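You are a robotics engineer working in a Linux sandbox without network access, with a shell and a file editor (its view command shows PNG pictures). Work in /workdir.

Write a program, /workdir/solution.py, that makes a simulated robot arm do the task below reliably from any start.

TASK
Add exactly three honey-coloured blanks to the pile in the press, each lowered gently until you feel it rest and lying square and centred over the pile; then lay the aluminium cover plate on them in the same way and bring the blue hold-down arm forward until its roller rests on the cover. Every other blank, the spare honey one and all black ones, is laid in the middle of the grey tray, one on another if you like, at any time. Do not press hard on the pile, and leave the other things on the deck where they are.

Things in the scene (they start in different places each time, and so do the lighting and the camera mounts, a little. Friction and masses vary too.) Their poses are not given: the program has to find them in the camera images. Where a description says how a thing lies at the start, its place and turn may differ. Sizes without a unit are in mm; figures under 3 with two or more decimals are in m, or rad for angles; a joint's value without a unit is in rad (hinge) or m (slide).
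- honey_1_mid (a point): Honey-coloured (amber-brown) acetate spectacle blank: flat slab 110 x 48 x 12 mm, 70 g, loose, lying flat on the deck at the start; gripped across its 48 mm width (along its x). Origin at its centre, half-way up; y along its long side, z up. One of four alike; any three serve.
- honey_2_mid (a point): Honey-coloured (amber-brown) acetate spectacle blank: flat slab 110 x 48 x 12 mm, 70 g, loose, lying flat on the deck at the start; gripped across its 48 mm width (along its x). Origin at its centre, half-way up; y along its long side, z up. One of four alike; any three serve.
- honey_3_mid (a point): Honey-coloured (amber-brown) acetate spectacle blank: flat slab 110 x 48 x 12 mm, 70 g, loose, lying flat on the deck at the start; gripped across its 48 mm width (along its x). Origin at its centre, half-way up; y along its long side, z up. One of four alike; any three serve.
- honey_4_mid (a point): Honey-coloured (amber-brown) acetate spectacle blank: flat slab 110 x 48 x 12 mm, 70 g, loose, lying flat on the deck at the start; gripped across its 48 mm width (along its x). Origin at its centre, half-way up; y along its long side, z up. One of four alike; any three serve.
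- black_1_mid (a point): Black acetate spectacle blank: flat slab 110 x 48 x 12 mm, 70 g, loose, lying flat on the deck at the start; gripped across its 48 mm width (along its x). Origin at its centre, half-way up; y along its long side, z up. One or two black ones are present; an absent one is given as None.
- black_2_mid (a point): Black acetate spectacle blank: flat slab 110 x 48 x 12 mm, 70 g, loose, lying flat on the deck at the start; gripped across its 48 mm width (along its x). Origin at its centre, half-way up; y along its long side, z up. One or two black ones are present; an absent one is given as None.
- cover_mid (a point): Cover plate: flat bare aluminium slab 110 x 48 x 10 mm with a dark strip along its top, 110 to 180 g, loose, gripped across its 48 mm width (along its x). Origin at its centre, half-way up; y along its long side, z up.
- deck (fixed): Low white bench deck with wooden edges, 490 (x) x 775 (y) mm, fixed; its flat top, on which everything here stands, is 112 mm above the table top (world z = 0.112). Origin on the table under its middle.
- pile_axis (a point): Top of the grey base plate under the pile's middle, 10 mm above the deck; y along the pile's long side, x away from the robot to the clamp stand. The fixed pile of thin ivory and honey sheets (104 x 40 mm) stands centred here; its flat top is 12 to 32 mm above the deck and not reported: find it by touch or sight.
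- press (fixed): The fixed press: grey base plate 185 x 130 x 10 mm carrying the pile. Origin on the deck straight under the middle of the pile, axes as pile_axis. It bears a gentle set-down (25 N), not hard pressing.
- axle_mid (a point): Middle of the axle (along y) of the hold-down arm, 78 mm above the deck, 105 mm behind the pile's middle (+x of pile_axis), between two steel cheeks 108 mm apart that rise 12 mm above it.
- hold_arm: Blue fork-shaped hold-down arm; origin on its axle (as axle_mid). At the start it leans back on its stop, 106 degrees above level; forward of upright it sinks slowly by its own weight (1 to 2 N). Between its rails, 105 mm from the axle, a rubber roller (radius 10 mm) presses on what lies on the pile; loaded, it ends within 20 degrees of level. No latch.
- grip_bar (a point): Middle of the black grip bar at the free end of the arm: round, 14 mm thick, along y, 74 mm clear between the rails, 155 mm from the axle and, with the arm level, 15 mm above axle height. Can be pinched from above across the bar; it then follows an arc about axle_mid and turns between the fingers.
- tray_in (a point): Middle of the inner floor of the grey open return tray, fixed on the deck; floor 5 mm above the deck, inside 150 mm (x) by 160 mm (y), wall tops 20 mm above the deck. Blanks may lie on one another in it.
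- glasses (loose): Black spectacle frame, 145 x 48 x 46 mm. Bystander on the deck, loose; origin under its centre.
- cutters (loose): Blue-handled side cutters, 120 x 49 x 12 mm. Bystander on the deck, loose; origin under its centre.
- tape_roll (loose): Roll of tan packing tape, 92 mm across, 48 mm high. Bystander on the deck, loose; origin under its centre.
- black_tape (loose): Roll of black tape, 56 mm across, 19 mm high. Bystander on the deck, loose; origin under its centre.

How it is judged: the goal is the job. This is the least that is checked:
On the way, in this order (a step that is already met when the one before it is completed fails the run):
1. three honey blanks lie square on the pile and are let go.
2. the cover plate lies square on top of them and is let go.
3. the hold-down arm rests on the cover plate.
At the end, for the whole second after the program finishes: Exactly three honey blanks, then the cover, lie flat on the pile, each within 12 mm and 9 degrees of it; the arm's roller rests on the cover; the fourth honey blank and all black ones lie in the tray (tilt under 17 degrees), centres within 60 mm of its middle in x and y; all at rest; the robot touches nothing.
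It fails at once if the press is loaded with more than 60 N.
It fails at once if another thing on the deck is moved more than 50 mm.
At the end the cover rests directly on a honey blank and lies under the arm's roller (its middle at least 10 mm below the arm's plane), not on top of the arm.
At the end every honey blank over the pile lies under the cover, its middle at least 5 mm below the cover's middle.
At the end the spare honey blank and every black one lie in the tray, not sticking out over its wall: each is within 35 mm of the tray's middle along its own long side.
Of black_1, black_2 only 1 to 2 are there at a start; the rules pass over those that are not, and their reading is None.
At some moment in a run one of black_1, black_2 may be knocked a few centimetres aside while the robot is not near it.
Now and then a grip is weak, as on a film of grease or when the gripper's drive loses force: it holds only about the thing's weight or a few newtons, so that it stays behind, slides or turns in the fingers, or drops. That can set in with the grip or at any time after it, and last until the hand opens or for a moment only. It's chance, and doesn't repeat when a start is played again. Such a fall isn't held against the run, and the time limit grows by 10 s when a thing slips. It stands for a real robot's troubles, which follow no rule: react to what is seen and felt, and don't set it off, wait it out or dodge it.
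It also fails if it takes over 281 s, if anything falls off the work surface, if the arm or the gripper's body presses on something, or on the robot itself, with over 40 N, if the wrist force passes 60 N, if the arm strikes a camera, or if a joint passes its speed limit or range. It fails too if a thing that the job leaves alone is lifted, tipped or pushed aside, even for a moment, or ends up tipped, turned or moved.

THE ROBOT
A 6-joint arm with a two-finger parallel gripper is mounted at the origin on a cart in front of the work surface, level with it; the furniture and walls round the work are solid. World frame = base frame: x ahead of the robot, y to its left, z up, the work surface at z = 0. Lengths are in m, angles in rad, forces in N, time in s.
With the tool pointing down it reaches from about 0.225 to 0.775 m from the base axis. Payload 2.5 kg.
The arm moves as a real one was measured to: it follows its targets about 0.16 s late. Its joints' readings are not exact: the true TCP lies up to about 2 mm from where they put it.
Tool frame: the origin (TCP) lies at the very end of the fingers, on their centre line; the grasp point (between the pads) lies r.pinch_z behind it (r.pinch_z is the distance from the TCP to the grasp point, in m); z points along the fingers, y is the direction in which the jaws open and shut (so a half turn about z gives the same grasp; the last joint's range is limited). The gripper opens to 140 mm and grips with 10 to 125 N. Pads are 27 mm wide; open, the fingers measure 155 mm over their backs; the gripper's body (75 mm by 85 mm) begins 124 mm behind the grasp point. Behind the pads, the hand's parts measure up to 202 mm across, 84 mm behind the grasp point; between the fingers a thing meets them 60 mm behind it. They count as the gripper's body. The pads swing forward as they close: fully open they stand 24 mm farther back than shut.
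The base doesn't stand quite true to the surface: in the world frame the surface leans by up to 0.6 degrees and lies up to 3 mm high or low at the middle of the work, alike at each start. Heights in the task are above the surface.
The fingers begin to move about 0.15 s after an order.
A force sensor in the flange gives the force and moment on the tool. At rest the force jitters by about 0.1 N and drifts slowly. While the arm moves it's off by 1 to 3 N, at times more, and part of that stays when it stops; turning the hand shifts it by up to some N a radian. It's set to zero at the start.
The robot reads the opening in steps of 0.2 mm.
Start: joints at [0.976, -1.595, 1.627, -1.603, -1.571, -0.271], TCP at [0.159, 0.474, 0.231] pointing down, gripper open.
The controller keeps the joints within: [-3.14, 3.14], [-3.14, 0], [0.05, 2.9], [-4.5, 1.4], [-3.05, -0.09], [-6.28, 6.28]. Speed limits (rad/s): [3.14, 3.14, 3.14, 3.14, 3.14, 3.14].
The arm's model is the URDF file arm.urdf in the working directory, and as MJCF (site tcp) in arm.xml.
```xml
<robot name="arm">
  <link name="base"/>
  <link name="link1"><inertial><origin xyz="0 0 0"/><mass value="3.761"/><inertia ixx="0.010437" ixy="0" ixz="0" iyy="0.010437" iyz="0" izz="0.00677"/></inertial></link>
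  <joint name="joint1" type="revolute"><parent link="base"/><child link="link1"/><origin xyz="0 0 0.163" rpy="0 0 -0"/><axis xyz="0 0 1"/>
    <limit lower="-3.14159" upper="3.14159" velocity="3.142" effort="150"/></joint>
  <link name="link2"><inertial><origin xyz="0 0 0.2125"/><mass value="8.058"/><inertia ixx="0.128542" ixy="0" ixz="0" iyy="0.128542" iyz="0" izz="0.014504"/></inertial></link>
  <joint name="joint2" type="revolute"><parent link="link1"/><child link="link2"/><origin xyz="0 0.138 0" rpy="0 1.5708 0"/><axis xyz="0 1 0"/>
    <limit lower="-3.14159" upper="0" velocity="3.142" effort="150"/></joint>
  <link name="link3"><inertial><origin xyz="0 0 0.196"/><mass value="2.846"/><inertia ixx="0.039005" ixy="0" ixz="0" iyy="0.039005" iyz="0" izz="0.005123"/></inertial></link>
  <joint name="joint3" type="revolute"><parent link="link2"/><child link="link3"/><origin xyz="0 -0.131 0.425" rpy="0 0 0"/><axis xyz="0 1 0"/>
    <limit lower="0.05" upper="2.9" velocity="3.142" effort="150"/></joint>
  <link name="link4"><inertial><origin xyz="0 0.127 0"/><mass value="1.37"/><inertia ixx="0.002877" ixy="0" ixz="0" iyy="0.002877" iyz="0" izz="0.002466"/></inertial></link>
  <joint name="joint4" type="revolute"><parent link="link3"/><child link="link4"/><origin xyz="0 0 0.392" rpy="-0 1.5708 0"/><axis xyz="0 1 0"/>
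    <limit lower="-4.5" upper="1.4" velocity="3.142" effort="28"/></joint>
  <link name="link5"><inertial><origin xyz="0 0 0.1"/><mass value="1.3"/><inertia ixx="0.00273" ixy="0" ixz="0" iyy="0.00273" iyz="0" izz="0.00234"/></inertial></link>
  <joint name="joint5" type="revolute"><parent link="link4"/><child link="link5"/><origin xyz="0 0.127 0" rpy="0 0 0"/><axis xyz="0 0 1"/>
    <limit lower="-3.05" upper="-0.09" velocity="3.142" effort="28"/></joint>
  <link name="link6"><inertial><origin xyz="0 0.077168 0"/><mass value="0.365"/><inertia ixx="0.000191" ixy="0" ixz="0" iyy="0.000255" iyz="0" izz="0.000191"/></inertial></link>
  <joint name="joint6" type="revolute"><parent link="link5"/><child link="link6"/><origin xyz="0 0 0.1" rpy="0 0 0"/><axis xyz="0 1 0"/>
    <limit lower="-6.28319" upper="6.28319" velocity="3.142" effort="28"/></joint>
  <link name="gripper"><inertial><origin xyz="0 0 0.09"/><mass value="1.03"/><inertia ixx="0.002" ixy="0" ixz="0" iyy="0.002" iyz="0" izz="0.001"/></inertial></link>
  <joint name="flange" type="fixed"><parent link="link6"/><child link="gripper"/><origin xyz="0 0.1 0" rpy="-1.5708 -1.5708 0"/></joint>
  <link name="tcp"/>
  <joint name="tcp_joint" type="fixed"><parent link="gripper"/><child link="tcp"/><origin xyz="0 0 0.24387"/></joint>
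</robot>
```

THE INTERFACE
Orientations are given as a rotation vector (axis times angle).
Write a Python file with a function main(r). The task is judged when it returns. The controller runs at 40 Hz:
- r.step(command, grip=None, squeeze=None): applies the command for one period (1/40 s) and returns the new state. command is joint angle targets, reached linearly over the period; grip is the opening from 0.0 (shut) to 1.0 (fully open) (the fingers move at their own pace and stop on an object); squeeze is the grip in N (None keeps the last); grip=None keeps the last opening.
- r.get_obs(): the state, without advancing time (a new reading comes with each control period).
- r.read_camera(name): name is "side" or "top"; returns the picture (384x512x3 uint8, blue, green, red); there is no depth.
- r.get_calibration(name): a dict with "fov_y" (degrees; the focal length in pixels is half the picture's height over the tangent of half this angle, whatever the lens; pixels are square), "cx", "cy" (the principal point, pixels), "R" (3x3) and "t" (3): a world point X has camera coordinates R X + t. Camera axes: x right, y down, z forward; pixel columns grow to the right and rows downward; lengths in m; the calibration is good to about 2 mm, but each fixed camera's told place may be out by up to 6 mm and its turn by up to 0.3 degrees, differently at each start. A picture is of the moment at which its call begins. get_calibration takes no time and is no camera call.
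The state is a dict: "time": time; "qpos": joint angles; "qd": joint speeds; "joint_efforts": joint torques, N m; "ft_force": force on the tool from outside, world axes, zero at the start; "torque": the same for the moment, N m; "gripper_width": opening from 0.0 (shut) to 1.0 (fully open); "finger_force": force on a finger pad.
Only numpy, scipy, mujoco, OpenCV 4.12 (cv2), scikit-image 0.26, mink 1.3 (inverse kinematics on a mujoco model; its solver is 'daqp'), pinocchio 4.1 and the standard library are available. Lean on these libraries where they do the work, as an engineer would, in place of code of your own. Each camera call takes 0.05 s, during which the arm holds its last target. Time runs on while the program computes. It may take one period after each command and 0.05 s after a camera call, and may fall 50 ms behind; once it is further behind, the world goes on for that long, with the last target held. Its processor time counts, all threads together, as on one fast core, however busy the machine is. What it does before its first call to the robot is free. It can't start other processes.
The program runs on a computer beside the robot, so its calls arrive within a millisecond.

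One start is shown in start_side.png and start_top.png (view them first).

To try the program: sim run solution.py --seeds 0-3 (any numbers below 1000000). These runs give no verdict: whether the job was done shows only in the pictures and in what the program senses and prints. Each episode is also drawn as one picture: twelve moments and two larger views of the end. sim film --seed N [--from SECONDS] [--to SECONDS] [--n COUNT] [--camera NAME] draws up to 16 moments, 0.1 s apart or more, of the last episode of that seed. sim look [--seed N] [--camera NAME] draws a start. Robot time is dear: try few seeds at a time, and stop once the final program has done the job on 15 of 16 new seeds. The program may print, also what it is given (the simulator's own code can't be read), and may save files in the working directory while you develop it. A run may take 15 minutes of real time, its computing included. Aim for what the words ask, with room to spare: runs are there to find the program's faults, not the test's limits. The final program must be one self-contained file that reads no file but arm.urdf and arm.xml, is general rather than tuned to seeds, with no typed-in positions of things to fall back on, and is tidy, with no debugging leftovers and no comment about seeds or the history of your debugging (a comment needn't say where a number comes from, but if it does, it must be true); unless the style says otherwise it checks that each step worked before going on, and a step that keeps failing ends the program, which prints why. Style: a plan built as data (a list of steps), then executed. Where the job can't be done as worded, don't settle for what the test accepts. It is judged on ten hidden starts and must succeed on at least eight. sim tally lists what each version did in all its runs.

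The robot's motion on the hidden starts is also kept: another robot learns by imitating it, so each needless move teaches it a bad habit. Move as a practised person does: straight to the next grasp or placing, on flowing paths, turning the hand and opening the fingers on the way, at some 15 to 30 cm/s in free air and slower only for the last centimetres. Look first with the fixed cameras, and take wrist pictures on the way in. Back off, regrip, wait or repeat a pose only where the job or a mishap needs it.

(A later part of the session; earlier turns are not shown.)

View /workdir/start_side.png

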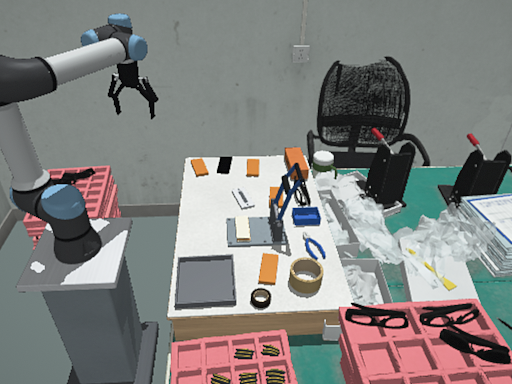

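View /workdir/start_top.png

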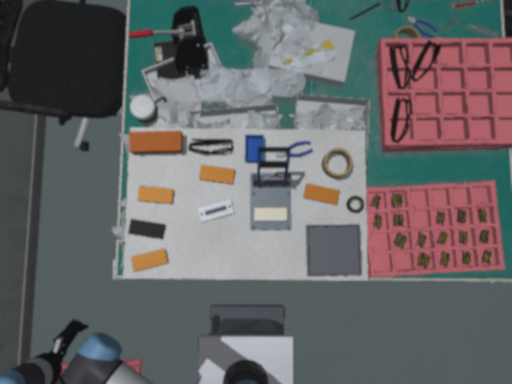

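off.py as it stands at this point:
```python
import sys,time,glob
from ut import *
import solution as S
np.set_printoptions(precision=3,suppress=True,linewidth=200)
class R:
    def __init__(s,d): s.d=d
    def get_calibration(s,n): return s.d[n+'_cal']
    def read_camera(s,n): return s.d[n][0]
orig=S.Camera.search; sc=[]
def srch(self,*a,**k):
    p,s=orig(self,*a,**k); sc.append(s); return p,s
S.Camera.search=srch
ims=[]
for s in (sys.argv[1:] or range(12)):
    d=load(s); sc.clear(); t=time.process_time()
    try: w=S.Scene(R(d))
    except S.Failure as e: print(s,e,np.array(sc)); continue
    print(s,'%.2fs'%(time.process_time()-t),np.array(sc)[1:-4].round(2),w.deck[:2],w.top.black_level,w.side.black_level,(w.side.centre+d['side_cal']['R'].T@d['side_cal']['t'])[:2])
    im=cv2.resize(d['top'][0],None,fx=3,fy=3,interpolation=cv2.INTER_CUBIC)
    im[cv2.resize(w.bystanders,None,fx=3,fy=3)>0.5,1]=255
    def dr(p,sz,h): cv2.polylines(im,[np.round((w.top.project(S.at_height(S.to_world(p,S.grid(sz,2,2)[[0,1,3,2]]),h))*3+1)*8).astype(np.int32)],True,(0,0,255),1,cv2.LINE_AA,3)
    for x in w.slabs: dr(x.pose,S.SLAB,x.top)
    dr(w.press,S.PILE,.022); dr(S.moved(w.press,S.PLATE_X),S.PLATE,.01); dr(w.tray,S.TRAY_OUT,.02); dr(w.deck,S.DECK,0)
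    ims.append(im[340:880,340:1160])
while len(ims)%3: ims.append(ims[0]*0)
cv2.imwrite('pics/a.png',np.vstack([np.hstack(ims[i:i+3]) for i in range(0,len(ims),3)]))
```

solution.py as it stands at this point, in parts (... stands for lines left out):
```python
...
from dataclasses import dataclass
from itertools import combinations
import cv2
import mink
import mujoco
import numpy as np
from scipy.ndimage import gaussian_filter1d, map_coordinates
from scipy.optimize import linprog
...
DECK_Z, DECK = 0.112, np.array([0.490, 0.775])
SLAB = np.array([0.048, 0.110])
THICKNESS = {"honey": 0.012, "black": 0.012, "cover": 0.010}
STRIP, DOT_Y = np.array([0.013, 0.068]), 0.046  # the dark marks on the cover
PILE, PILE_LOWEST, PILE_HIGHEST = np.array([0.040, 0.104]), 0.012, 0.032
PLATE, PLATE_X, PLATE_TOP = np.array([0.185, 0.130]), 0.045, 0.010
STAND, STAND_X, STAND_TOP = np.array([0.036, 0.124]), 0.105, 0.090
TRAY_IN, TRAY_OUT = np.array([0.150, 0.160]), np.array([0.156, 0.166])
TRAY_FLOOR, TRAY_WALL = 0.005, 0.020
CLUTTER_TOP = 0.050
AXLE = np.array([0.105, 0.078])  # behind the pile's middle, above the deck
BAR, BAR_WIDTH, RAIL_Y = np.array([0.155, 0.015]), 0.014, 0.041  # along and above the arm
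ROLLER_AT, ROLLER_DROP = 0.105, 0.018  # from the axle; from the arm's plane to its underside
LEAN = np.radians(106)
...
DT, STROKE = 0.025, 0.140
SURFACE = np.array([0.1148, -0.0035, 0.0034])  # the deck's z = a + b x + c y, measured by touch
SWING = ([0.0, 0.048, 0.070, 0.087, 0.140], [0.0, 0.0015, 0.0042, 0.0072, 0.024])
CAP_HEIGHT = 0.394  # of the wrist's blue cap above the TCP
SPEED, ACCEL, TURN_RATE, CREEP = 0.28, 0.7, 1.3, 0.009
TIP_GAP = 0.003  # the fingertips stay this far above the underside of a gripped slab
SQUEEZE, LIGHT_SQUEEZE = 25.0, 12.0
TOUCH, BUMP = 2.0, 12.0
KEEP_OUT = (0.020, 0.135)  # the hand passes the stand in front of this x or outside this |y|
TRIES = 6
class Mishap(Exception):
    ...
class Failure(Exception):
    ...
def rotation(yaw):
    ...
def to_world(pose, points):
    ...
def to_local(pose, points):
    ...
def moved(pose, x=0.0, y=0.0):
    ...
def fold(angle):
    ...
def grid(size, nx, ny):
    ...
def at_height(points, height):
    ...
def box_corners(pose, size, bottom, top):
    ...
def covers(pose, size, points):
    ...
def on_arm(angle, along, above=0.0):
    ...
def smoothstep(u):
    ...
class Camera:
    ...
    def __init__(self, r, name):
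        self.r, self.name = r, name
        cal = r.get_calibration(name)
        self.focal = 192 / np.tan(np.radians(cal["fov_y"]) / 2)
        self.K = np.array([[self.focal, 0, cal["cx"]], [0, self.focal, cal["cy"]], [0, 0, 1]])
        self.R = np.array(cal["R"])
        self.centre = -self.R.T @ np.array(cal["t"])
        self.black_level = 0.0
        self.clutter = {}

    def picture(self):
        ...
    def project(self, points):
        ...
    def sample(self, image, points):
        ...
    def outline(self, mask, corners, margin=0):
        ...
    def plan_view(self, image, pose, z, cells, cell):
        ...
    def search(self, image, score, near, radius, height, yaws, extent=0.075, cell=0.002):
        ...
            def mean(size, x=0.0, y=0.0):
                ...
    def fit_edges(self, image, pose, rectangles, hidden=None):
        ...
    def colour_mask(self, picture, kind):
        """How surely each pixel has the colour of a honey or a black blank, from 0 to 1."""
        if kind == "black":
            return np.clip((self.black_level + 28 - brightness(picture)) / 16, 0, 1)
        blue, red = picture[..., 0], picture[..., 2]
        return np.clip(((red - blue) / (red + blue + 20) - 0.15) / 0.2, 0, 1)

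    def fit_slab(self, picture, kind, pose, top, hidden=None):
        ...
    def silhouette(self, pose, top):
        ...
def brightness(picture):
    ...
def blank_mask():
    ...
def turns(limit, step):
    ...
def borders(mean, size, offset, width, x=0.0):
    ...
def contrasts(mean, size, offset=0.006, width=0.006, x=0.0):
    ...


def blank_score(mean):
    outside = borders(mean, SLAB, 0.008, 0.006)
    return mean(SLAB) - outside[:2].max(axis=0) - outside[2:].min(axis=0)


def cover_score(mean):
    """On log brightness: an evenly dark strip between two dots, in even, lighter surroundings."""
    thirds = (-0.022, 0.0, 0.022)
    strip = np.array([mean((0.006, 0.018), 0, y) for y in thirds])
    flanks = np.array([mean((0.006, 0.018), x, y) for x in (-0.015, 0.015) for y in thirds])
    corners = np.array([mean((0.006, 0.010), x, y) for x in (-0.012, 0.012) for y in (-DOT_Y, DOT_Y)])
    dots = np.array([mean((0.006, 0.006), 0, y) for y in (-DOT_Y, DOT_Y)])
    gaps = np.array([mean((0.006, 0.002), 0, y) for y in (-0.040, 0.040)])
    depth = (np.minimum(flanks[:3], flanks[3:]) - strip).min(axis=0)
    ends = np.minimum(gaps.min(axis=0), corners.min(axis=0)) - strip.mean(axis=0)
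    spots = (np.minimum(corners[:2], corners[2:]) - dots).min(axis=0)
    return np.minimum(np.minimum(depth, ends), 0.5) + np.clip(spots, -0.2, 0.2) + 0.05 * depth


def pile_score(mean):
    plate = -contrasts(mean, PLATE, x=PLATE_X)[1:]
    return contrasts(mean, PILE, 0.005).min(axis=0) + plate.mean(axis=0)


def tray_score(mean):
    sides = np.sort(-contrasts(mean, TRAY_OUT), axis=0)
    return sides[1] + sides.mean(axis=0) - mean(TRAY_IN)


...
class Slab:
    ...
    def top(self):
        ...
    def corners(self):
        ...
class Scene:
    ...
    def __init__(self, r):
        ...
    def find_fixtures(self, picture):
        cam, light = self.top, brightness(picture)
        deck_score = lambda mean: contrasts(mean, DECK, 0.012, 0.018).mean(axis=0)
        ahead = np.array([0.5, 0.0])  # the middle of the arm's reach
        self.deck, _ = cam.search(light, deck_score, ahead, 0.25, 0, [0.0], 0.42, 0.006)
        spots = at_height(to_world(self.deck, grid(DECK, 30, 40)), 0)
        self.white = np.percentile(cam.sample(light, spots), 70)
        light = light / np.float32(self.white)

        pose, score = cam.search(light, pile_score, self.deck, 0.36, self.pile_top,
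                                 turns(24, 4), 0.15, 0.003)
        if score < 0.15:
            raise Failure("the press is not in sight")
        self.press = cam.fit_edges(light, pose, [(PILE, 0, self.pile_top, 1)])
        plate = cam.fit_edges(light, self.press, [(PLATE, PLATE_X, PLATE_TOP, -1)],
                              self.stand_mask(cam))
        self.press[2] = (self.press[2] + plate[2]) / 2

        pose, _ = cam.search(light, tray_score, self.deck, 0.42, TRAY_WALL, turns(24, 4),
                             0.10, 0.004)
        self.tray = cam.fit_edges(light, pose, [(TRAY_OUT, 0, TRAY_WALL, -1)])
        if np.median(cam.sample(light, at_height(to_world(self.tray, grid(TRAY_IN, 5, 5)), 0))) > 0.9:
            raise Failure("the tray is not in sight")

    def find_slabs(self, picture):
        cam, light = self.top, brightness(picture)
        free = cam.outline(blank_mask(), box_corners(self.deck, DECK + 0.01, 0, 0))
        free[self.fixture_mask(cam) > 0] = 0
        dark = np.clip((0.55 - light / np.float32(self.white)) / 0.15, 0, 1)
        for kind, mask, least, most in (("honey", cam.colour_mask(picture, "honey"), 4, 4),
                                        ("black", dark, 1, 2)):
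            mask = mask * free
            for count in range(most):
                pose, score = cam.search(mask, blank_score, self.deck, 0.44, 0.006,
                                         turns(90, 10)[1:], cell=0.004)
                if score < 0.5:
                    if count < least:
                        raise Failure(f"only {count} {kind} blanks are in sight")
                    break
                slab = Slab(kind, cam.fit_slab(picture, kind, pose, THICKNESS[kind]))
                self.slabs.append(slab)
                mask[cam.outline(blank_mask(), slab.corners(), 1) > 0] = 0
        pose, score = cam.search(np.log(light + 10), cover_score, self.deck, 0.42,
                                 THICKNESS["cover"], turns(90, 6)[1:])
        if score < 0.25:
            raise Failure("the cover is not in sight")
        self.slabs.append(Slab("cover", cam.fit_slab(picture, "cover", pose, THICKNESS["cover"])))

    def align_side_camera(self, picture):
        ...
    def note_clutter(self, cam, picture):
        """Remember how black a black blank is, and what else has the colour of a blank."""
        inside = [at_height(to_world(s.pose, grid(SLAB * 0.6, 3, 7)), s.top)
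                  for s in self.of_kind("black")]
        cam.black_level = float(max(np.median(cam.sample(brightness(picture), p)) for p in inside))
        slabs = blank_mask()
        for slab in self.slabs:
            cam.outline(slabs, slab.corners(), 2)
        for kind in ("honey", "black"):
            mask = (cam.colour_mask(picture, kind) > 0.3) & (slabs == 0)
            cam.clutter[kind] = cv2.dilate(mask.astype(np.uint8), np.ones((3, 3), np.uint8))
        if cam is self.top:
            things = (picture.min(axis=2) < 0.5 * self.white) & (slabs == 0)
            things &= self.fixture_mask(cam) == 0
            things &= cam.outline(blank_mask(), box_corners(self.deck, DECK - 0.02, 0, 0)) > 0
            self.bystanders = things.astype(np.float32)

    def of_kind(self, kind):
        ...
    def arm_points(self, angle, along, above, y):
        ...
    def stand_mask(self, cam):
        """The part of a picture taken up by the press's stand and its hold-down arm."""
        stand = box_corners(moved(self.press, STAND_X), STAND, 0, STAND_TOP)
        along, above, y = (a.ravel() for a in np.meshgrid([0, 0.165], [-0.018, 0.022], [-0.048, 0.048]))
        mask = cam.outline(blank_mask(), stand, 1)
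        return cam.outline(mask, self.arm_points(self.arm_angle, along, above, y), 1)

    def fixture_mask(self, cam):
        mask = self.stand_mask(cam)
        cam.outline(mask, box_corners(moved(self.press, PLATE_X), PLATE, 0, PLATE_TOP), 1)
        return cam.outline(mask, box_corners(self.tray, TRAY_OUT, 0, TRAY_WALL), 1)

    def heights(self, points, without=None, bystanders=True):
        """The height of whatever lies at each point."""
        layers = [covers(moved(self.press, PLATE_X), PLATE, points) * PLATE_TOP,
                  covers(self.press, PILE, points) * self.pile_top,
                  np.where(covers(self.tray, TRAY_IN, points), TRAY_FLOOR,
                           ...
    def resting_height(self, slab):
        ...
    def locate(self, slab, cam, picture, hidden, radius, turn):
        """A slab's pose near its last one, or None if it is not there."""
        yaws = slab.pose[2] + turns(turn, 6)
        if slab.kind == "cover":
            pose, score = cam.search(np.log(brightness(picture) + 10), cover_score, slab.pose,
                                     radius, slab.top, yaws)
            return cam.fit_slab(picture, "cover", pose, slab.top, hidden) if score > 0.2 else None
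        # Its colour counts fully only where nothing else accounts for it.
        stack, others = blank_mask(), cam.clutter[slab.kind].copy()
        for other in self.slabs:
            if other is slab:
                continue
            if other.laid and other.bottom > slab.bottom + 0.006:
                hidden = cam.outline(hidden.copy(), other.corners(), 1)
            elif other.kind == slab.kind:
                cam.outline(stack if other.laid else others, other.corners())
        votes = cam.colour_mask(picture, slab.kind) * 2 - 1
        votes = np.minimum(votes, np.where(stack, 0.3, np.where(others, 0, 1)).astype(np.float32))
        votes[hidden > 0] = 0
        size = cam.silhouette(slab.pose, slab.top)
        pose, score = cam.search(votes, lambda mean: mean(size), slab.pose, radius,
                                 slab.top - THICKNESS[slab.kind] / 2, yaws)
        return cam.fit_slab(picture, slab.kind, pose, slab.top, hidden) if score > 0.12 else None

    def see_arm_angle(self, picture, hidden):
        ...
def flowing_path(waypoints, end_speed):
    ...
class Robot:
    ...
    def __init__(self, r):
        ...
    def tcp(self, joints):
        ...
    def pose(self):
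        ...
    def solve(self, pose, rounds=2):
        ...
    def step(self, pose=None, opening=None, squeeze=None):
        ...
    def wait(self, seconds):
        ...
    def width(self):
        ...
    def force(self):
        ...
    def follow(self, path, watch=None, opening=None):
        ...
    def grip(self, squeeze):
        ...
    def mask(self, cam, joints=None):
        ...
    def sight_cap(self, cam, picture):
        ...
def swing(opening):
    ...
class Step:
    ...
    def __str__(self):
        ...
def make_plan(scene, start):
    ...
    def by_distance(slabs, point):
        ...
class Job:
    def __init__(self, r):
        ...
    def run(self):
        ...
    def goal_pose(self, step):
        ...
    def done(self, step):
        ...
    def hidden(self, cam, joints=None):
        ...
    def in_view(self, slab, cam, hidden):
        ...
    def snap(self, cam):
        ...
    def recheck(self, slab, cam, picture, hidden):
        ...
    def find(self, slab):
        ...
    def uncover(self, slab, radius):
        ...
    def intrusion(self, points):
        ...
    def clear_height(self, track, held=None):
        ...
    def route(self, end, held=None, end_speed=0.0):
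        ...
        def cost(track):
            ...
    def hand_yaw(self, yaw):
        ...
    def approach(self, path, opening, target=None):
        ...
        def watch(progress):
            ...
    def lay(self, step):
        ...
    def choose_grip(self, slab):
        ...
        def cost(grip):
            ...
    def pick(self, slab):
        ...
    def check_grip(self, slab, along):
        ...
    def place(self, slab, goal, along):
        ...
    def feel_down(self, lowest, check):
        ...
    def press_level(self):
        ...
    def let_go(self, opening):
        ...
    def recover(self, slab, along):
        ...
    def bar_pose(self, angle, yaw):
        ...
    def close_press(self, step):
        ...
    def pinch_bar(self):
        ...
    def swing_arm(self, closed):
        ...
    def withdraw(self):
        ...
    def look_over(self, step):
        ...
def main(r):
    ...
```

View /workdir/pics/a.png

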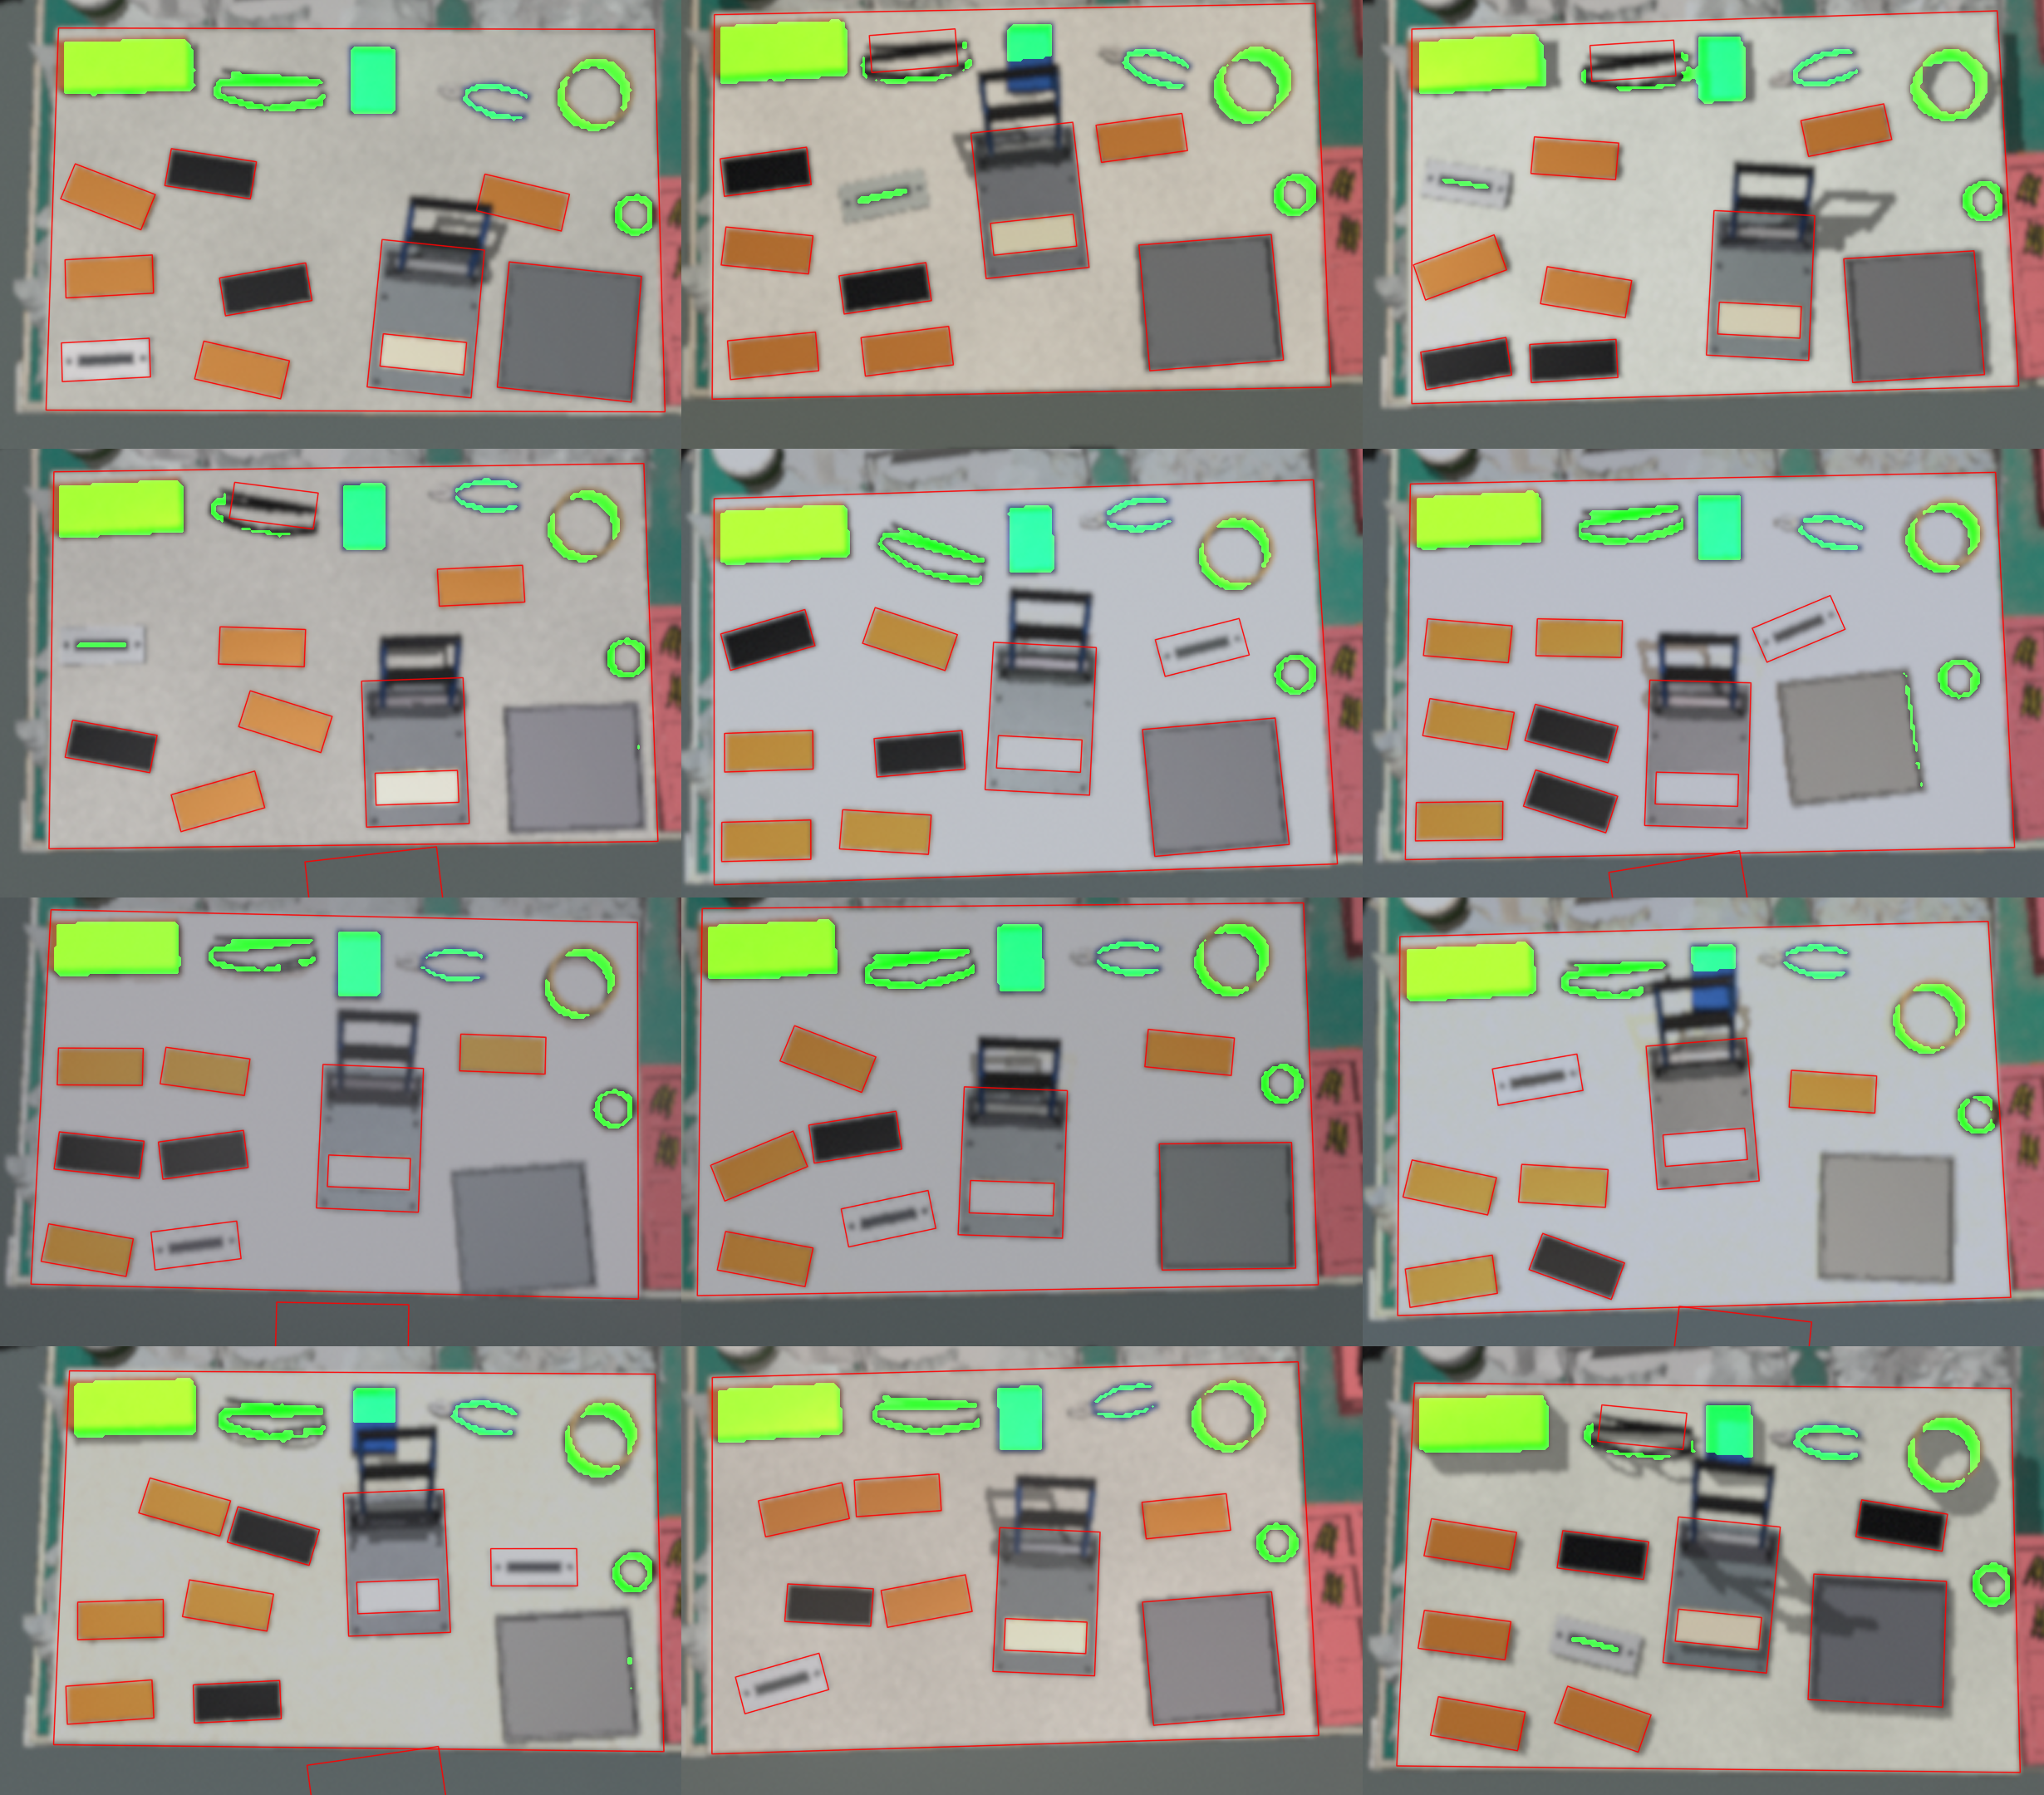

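```bash
cd /workdir; python3 - <<'E'
import re
s=open('solution.py').read()
a=s.index('def cover_score'); b=s.index('def pile_score')
s=s[:a]+'''def cover_score(mean):
    """On log brightness: a grey strip between two dots, in even, lighter surroundings."""
    thirds, dots_y = (-0.022, 0.0, 0.022), (-DOT_Y, DOT_Y)
    strip = np.array([mean((0.006, 0.018), 0, y) for y in thirds])
    flanks = np.array([mean((0.010, 0.018), x, y) for x in (-0.016, 0.016) for y in thirds])
    corners = np.array([mean((0.010, 0.010), x, y) for x in (-0.014, 0.014) for y in dots_y])
    dots = np.array([mean((0.006, 0.006), 0, y) for y in dots_y])
    gaps = np.array([mean((0.006, 0.002), 0, y) for y in (-0.040, 0.040)])
    depth = np.minimum(flanks[:3], flanks[3:]) - strip
    ends = np.minimum(gaps - strip[::2], 0.45).mean(axis=0)
    spots = np.minimum(np.minimum(corners[:2], corners[2:]) - dots, 0.15).mean(axis=0)
    uneven = np.vstack([flanks, corners]).std(axis=0)
    too_black = np.maximum(depth.max(axis=0) - 0.95, 0)
    return np.minimum(depth.min(axis=0), 0.5) + ends + 2 * spots - 1.5 * uneven - too_black


'''+s[b:]
s=s.replace('''        light = light / np.float32(self.white)

''','''        on_deck = cam.outline(blank_mask(), box_corners(self.deck, DECK, 0, 0))
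        light = np.where(on_deck, light / np.float32(self.white), np.float32(1))

''')
s=s.replace('''sides[1] + sides.mean(axis=0) - mean(TRAY_IN)''','''sides[1] + sides.mean(axis=0)''')
s=s.replace('''        pose, _ = cam.search(light, tray_score, self.deck, 0.42, TRAY_WALL, turns(24, 4),
                             0.10, 0.004)
''','''        light[self.press_mask(cam) > 0] = 1
        pose, score = cam.search(light, tray_score, self.deck, 0.42, TRAY_WALL, turns(24, 4),
                                 0.10, 0.004)
        if score < 0.15:
            raise Failure("the tray is not in sight")
''')
s=re.sub(r'        if np.median\(cam.sample\(light.*\n.*\n','',s)
s=s.replace('''    def fixture_mask(self, cam):
        mask = self.stand_mask(cam)
        cam.outline(mask, box_corners(moved(self.press, PLATE_X), PLATE, 0, PLATE_TOP), 1)
        return cam.outline(mask, box_corners(self.tray, TRAY_OUT, 0, TRAY_WALL), 1)
''','''    def press_mask(self, cam):
        plate = box_corners(moved(self.press, PLATE_X), PLATE, 0, PLATE_TOP)
        return cam.outline(self.stand_mask(cam), plate, 1)

    def fixture_mask(self, cam):
        return cam.outline(self.press_mask(cam), box_corners(self.tray, TRAY_OUT, 0, TRAY_WALL), 1)
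''')
s=s.replace("        self.black_level = 0.0\n","        self.tray_level = None\n")
s=s.replace("np.clip((self.black_level + 28 - brightness(picture)) / 16, 0, 1)","np.clip((0.9 - brightness(picture) / self.tray_level) / 0.5, 0, 1)")
a=s.index('        """Remember how black'); b=s.index('        slabs = blank_mask()')
s=s[:a]+'''        """Remember the tray's grey, to judge black by, and what else has a blank's colour."""
        floor = at_height(to_world(self.tray, grid(TRAY_IN * 0.6, 7, 7)), TRAY_FLOOR)
        cam.tray_level = float(np.percentile(cam.sample(brightness(picture), floor), 75))
'''+s[b:]
s=s.replace('''(cam.colour_mask(picture, kind) > 0.3)''','''(cam.colour_mask(picture, kind) > 0.5)''')
s=s.replace('''                cam.outline(stack if other.laid else others, other.corners())''','''                stacked = np.linalg.norm(other.pose[:2] - slab.pose[:2]) < 0.025
                cam.outline(stack if stacked else others, other.corners())''')
s=s.replace("np.where(stack, 0.3,","np.where(stack, 0.5,")
s=s.replace('''        if score < 0.25:
            raise Failure("the cover''','''        if score < 0.4:
            raise Failure("the cover''').replace("if score > 0.2 else None\n        # Its","if score > 0.4 else None\n        # Its")
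open('solution.py','w').write(s)
s=open('off.py').read()
s=s.replace("w.top.black_level,w.side.black_level,","np.array([np.median(c.sample(S.brightness(d[c.name][0]),S.at_height(S.to_world(x.pose,S.grid(S.SLAB*.6,3,7)),.012)))/c.tray_level for c in (w.top,w.side) for x in w.of_kind('black')]).round(2),")
s=s.replace("    im=cv2.resize","""    L=np.log(S.brightness(d['top'][0].astype(np.float32))+10); m=w.top.outline(S.blank_mask(),w.slabs[-1].corners(),1); L[m>0]=np.log(w.white)
    print('     false cover',w.top.search(L,S.cover_score,w.deck,0.42,0.01,S.turns(90,6)))
    im=cv2.resize""")
open('off.py','w').write(s)
E
python3 off.py
```

View /workdir/pics/a.png

```text
0 1.00s [0.6  0.58 0.85 0.84 0.84 0.77 0.81 0.8  1.23] [0.596 0.   ] [0.36 0.4  0.11 0.11] [ 0.008 -0.001]
     false cover (array([0.738, 0.074, 0.   ]), np.float64(0.9573012756595471))
1 0.85s [0.75 0.79 0.86 0.84 0.84 0.83 0.83 0.81 1.22] [0.584 0.006] [0.2  0.24 0.09 0.08] [-0.008  0.012]
     false cover (array([0.747, 0.252, 0.105]), np.float64(0.8898379725210256))
2 0.82s [0.63 0.69 0.84 0.84 0.83 0.82 0.8  0.8  1.22] [0.596 0.   ] [0.42 0.36 0.11 0.14] [ 0.003 -0.009]
     false cover (array([0.759, 0.053, 0.105]), np.float64(0.8853321674474063))
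3 only 0 black blanks are in sight [42.933  0.626  0.369  0.85   0.839  0.836  0.83   0.373]
4 0.82s [0.32 0.62 0.81 0.8  0.8  0.79 0.82 0.8  1.23] [0.584 0.   ] [0.23 0.3  0.37 0.42] [-0.    -0.001]
     false cover (array([ 0.711,  0.079, -0.209]), np.float64(0.9860246577377673))
5 0.84s [0.5  0.46 0.8  0.8  0.79 0.79 0.79 0.79 1.24] [0.59 0.  ] [0.32 0.31 0.07 0.06] [ 0.004 -0.012]
     false cover (array([0.76 , 0.053, 0.314]), np.float64(0.9644527742156218))
6 1.08s [0.32 0.33 0.79 0.79 0.73 0.68 0.77 0.75 1.2 ] [0.59 0.  ] [0.41 0.49 0.05 0.07] [-0.006 -0.007]
     false cover (array([0.792, 0.106, 0.   ]), np.float64(0.9301848336500815))
7 0.92s [0.5  0.69 0.82 0.82 0.81 0.81 0.81 0.42 1.23] [0.596 0.   ] [0.35 0.28] [ 0.006 -0.003]
     false cover (array([0.746, 0.07 , 0.105]), np.float64(0.958514925505443))
8 0.89s [0.55 0.47 0.81 0.79 0.79 0.78 0.79 0.38 1.23] [0.59 0.  ] [0.38 0.41] [-0.001  0.007]
     false cover (array([0.71 , 0.001, 0.314]), np.float64(0.9304394051749919))
9 1.05s [0.48 0.41 0.85 0.84 0.83 0.83 0.82 0.8  1.22] [0.596 0.   ] [0.35 0.3  0.4  0.38] [ 0.015 -0.004]
     false cover (array([0.756, 0.118, 0.   ]), np.float64(0.902516423973034))
10 0.88s [0.69 0.53 0.84 0.84 0.84 0.83 0.76 0.31 1.21] [0.59 0.  ] [0.46 0.59] [ 0.001 -0.012]
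     false cover (array([0.756, 0.07 , 0.   ]), np.float64(0.9081293156327103))
11 0.86s [0.64 0.45 0.85 0.85 0.85 0.84 0.87 0.86 1.23] [0.584 0.   ] [0.2  0.22 0.57 0.54] [-0.007 -0.01 ]
     false cover (array([ 0.72 , -0.023, -0.209]), np.float64(0.9363415476279248))
```

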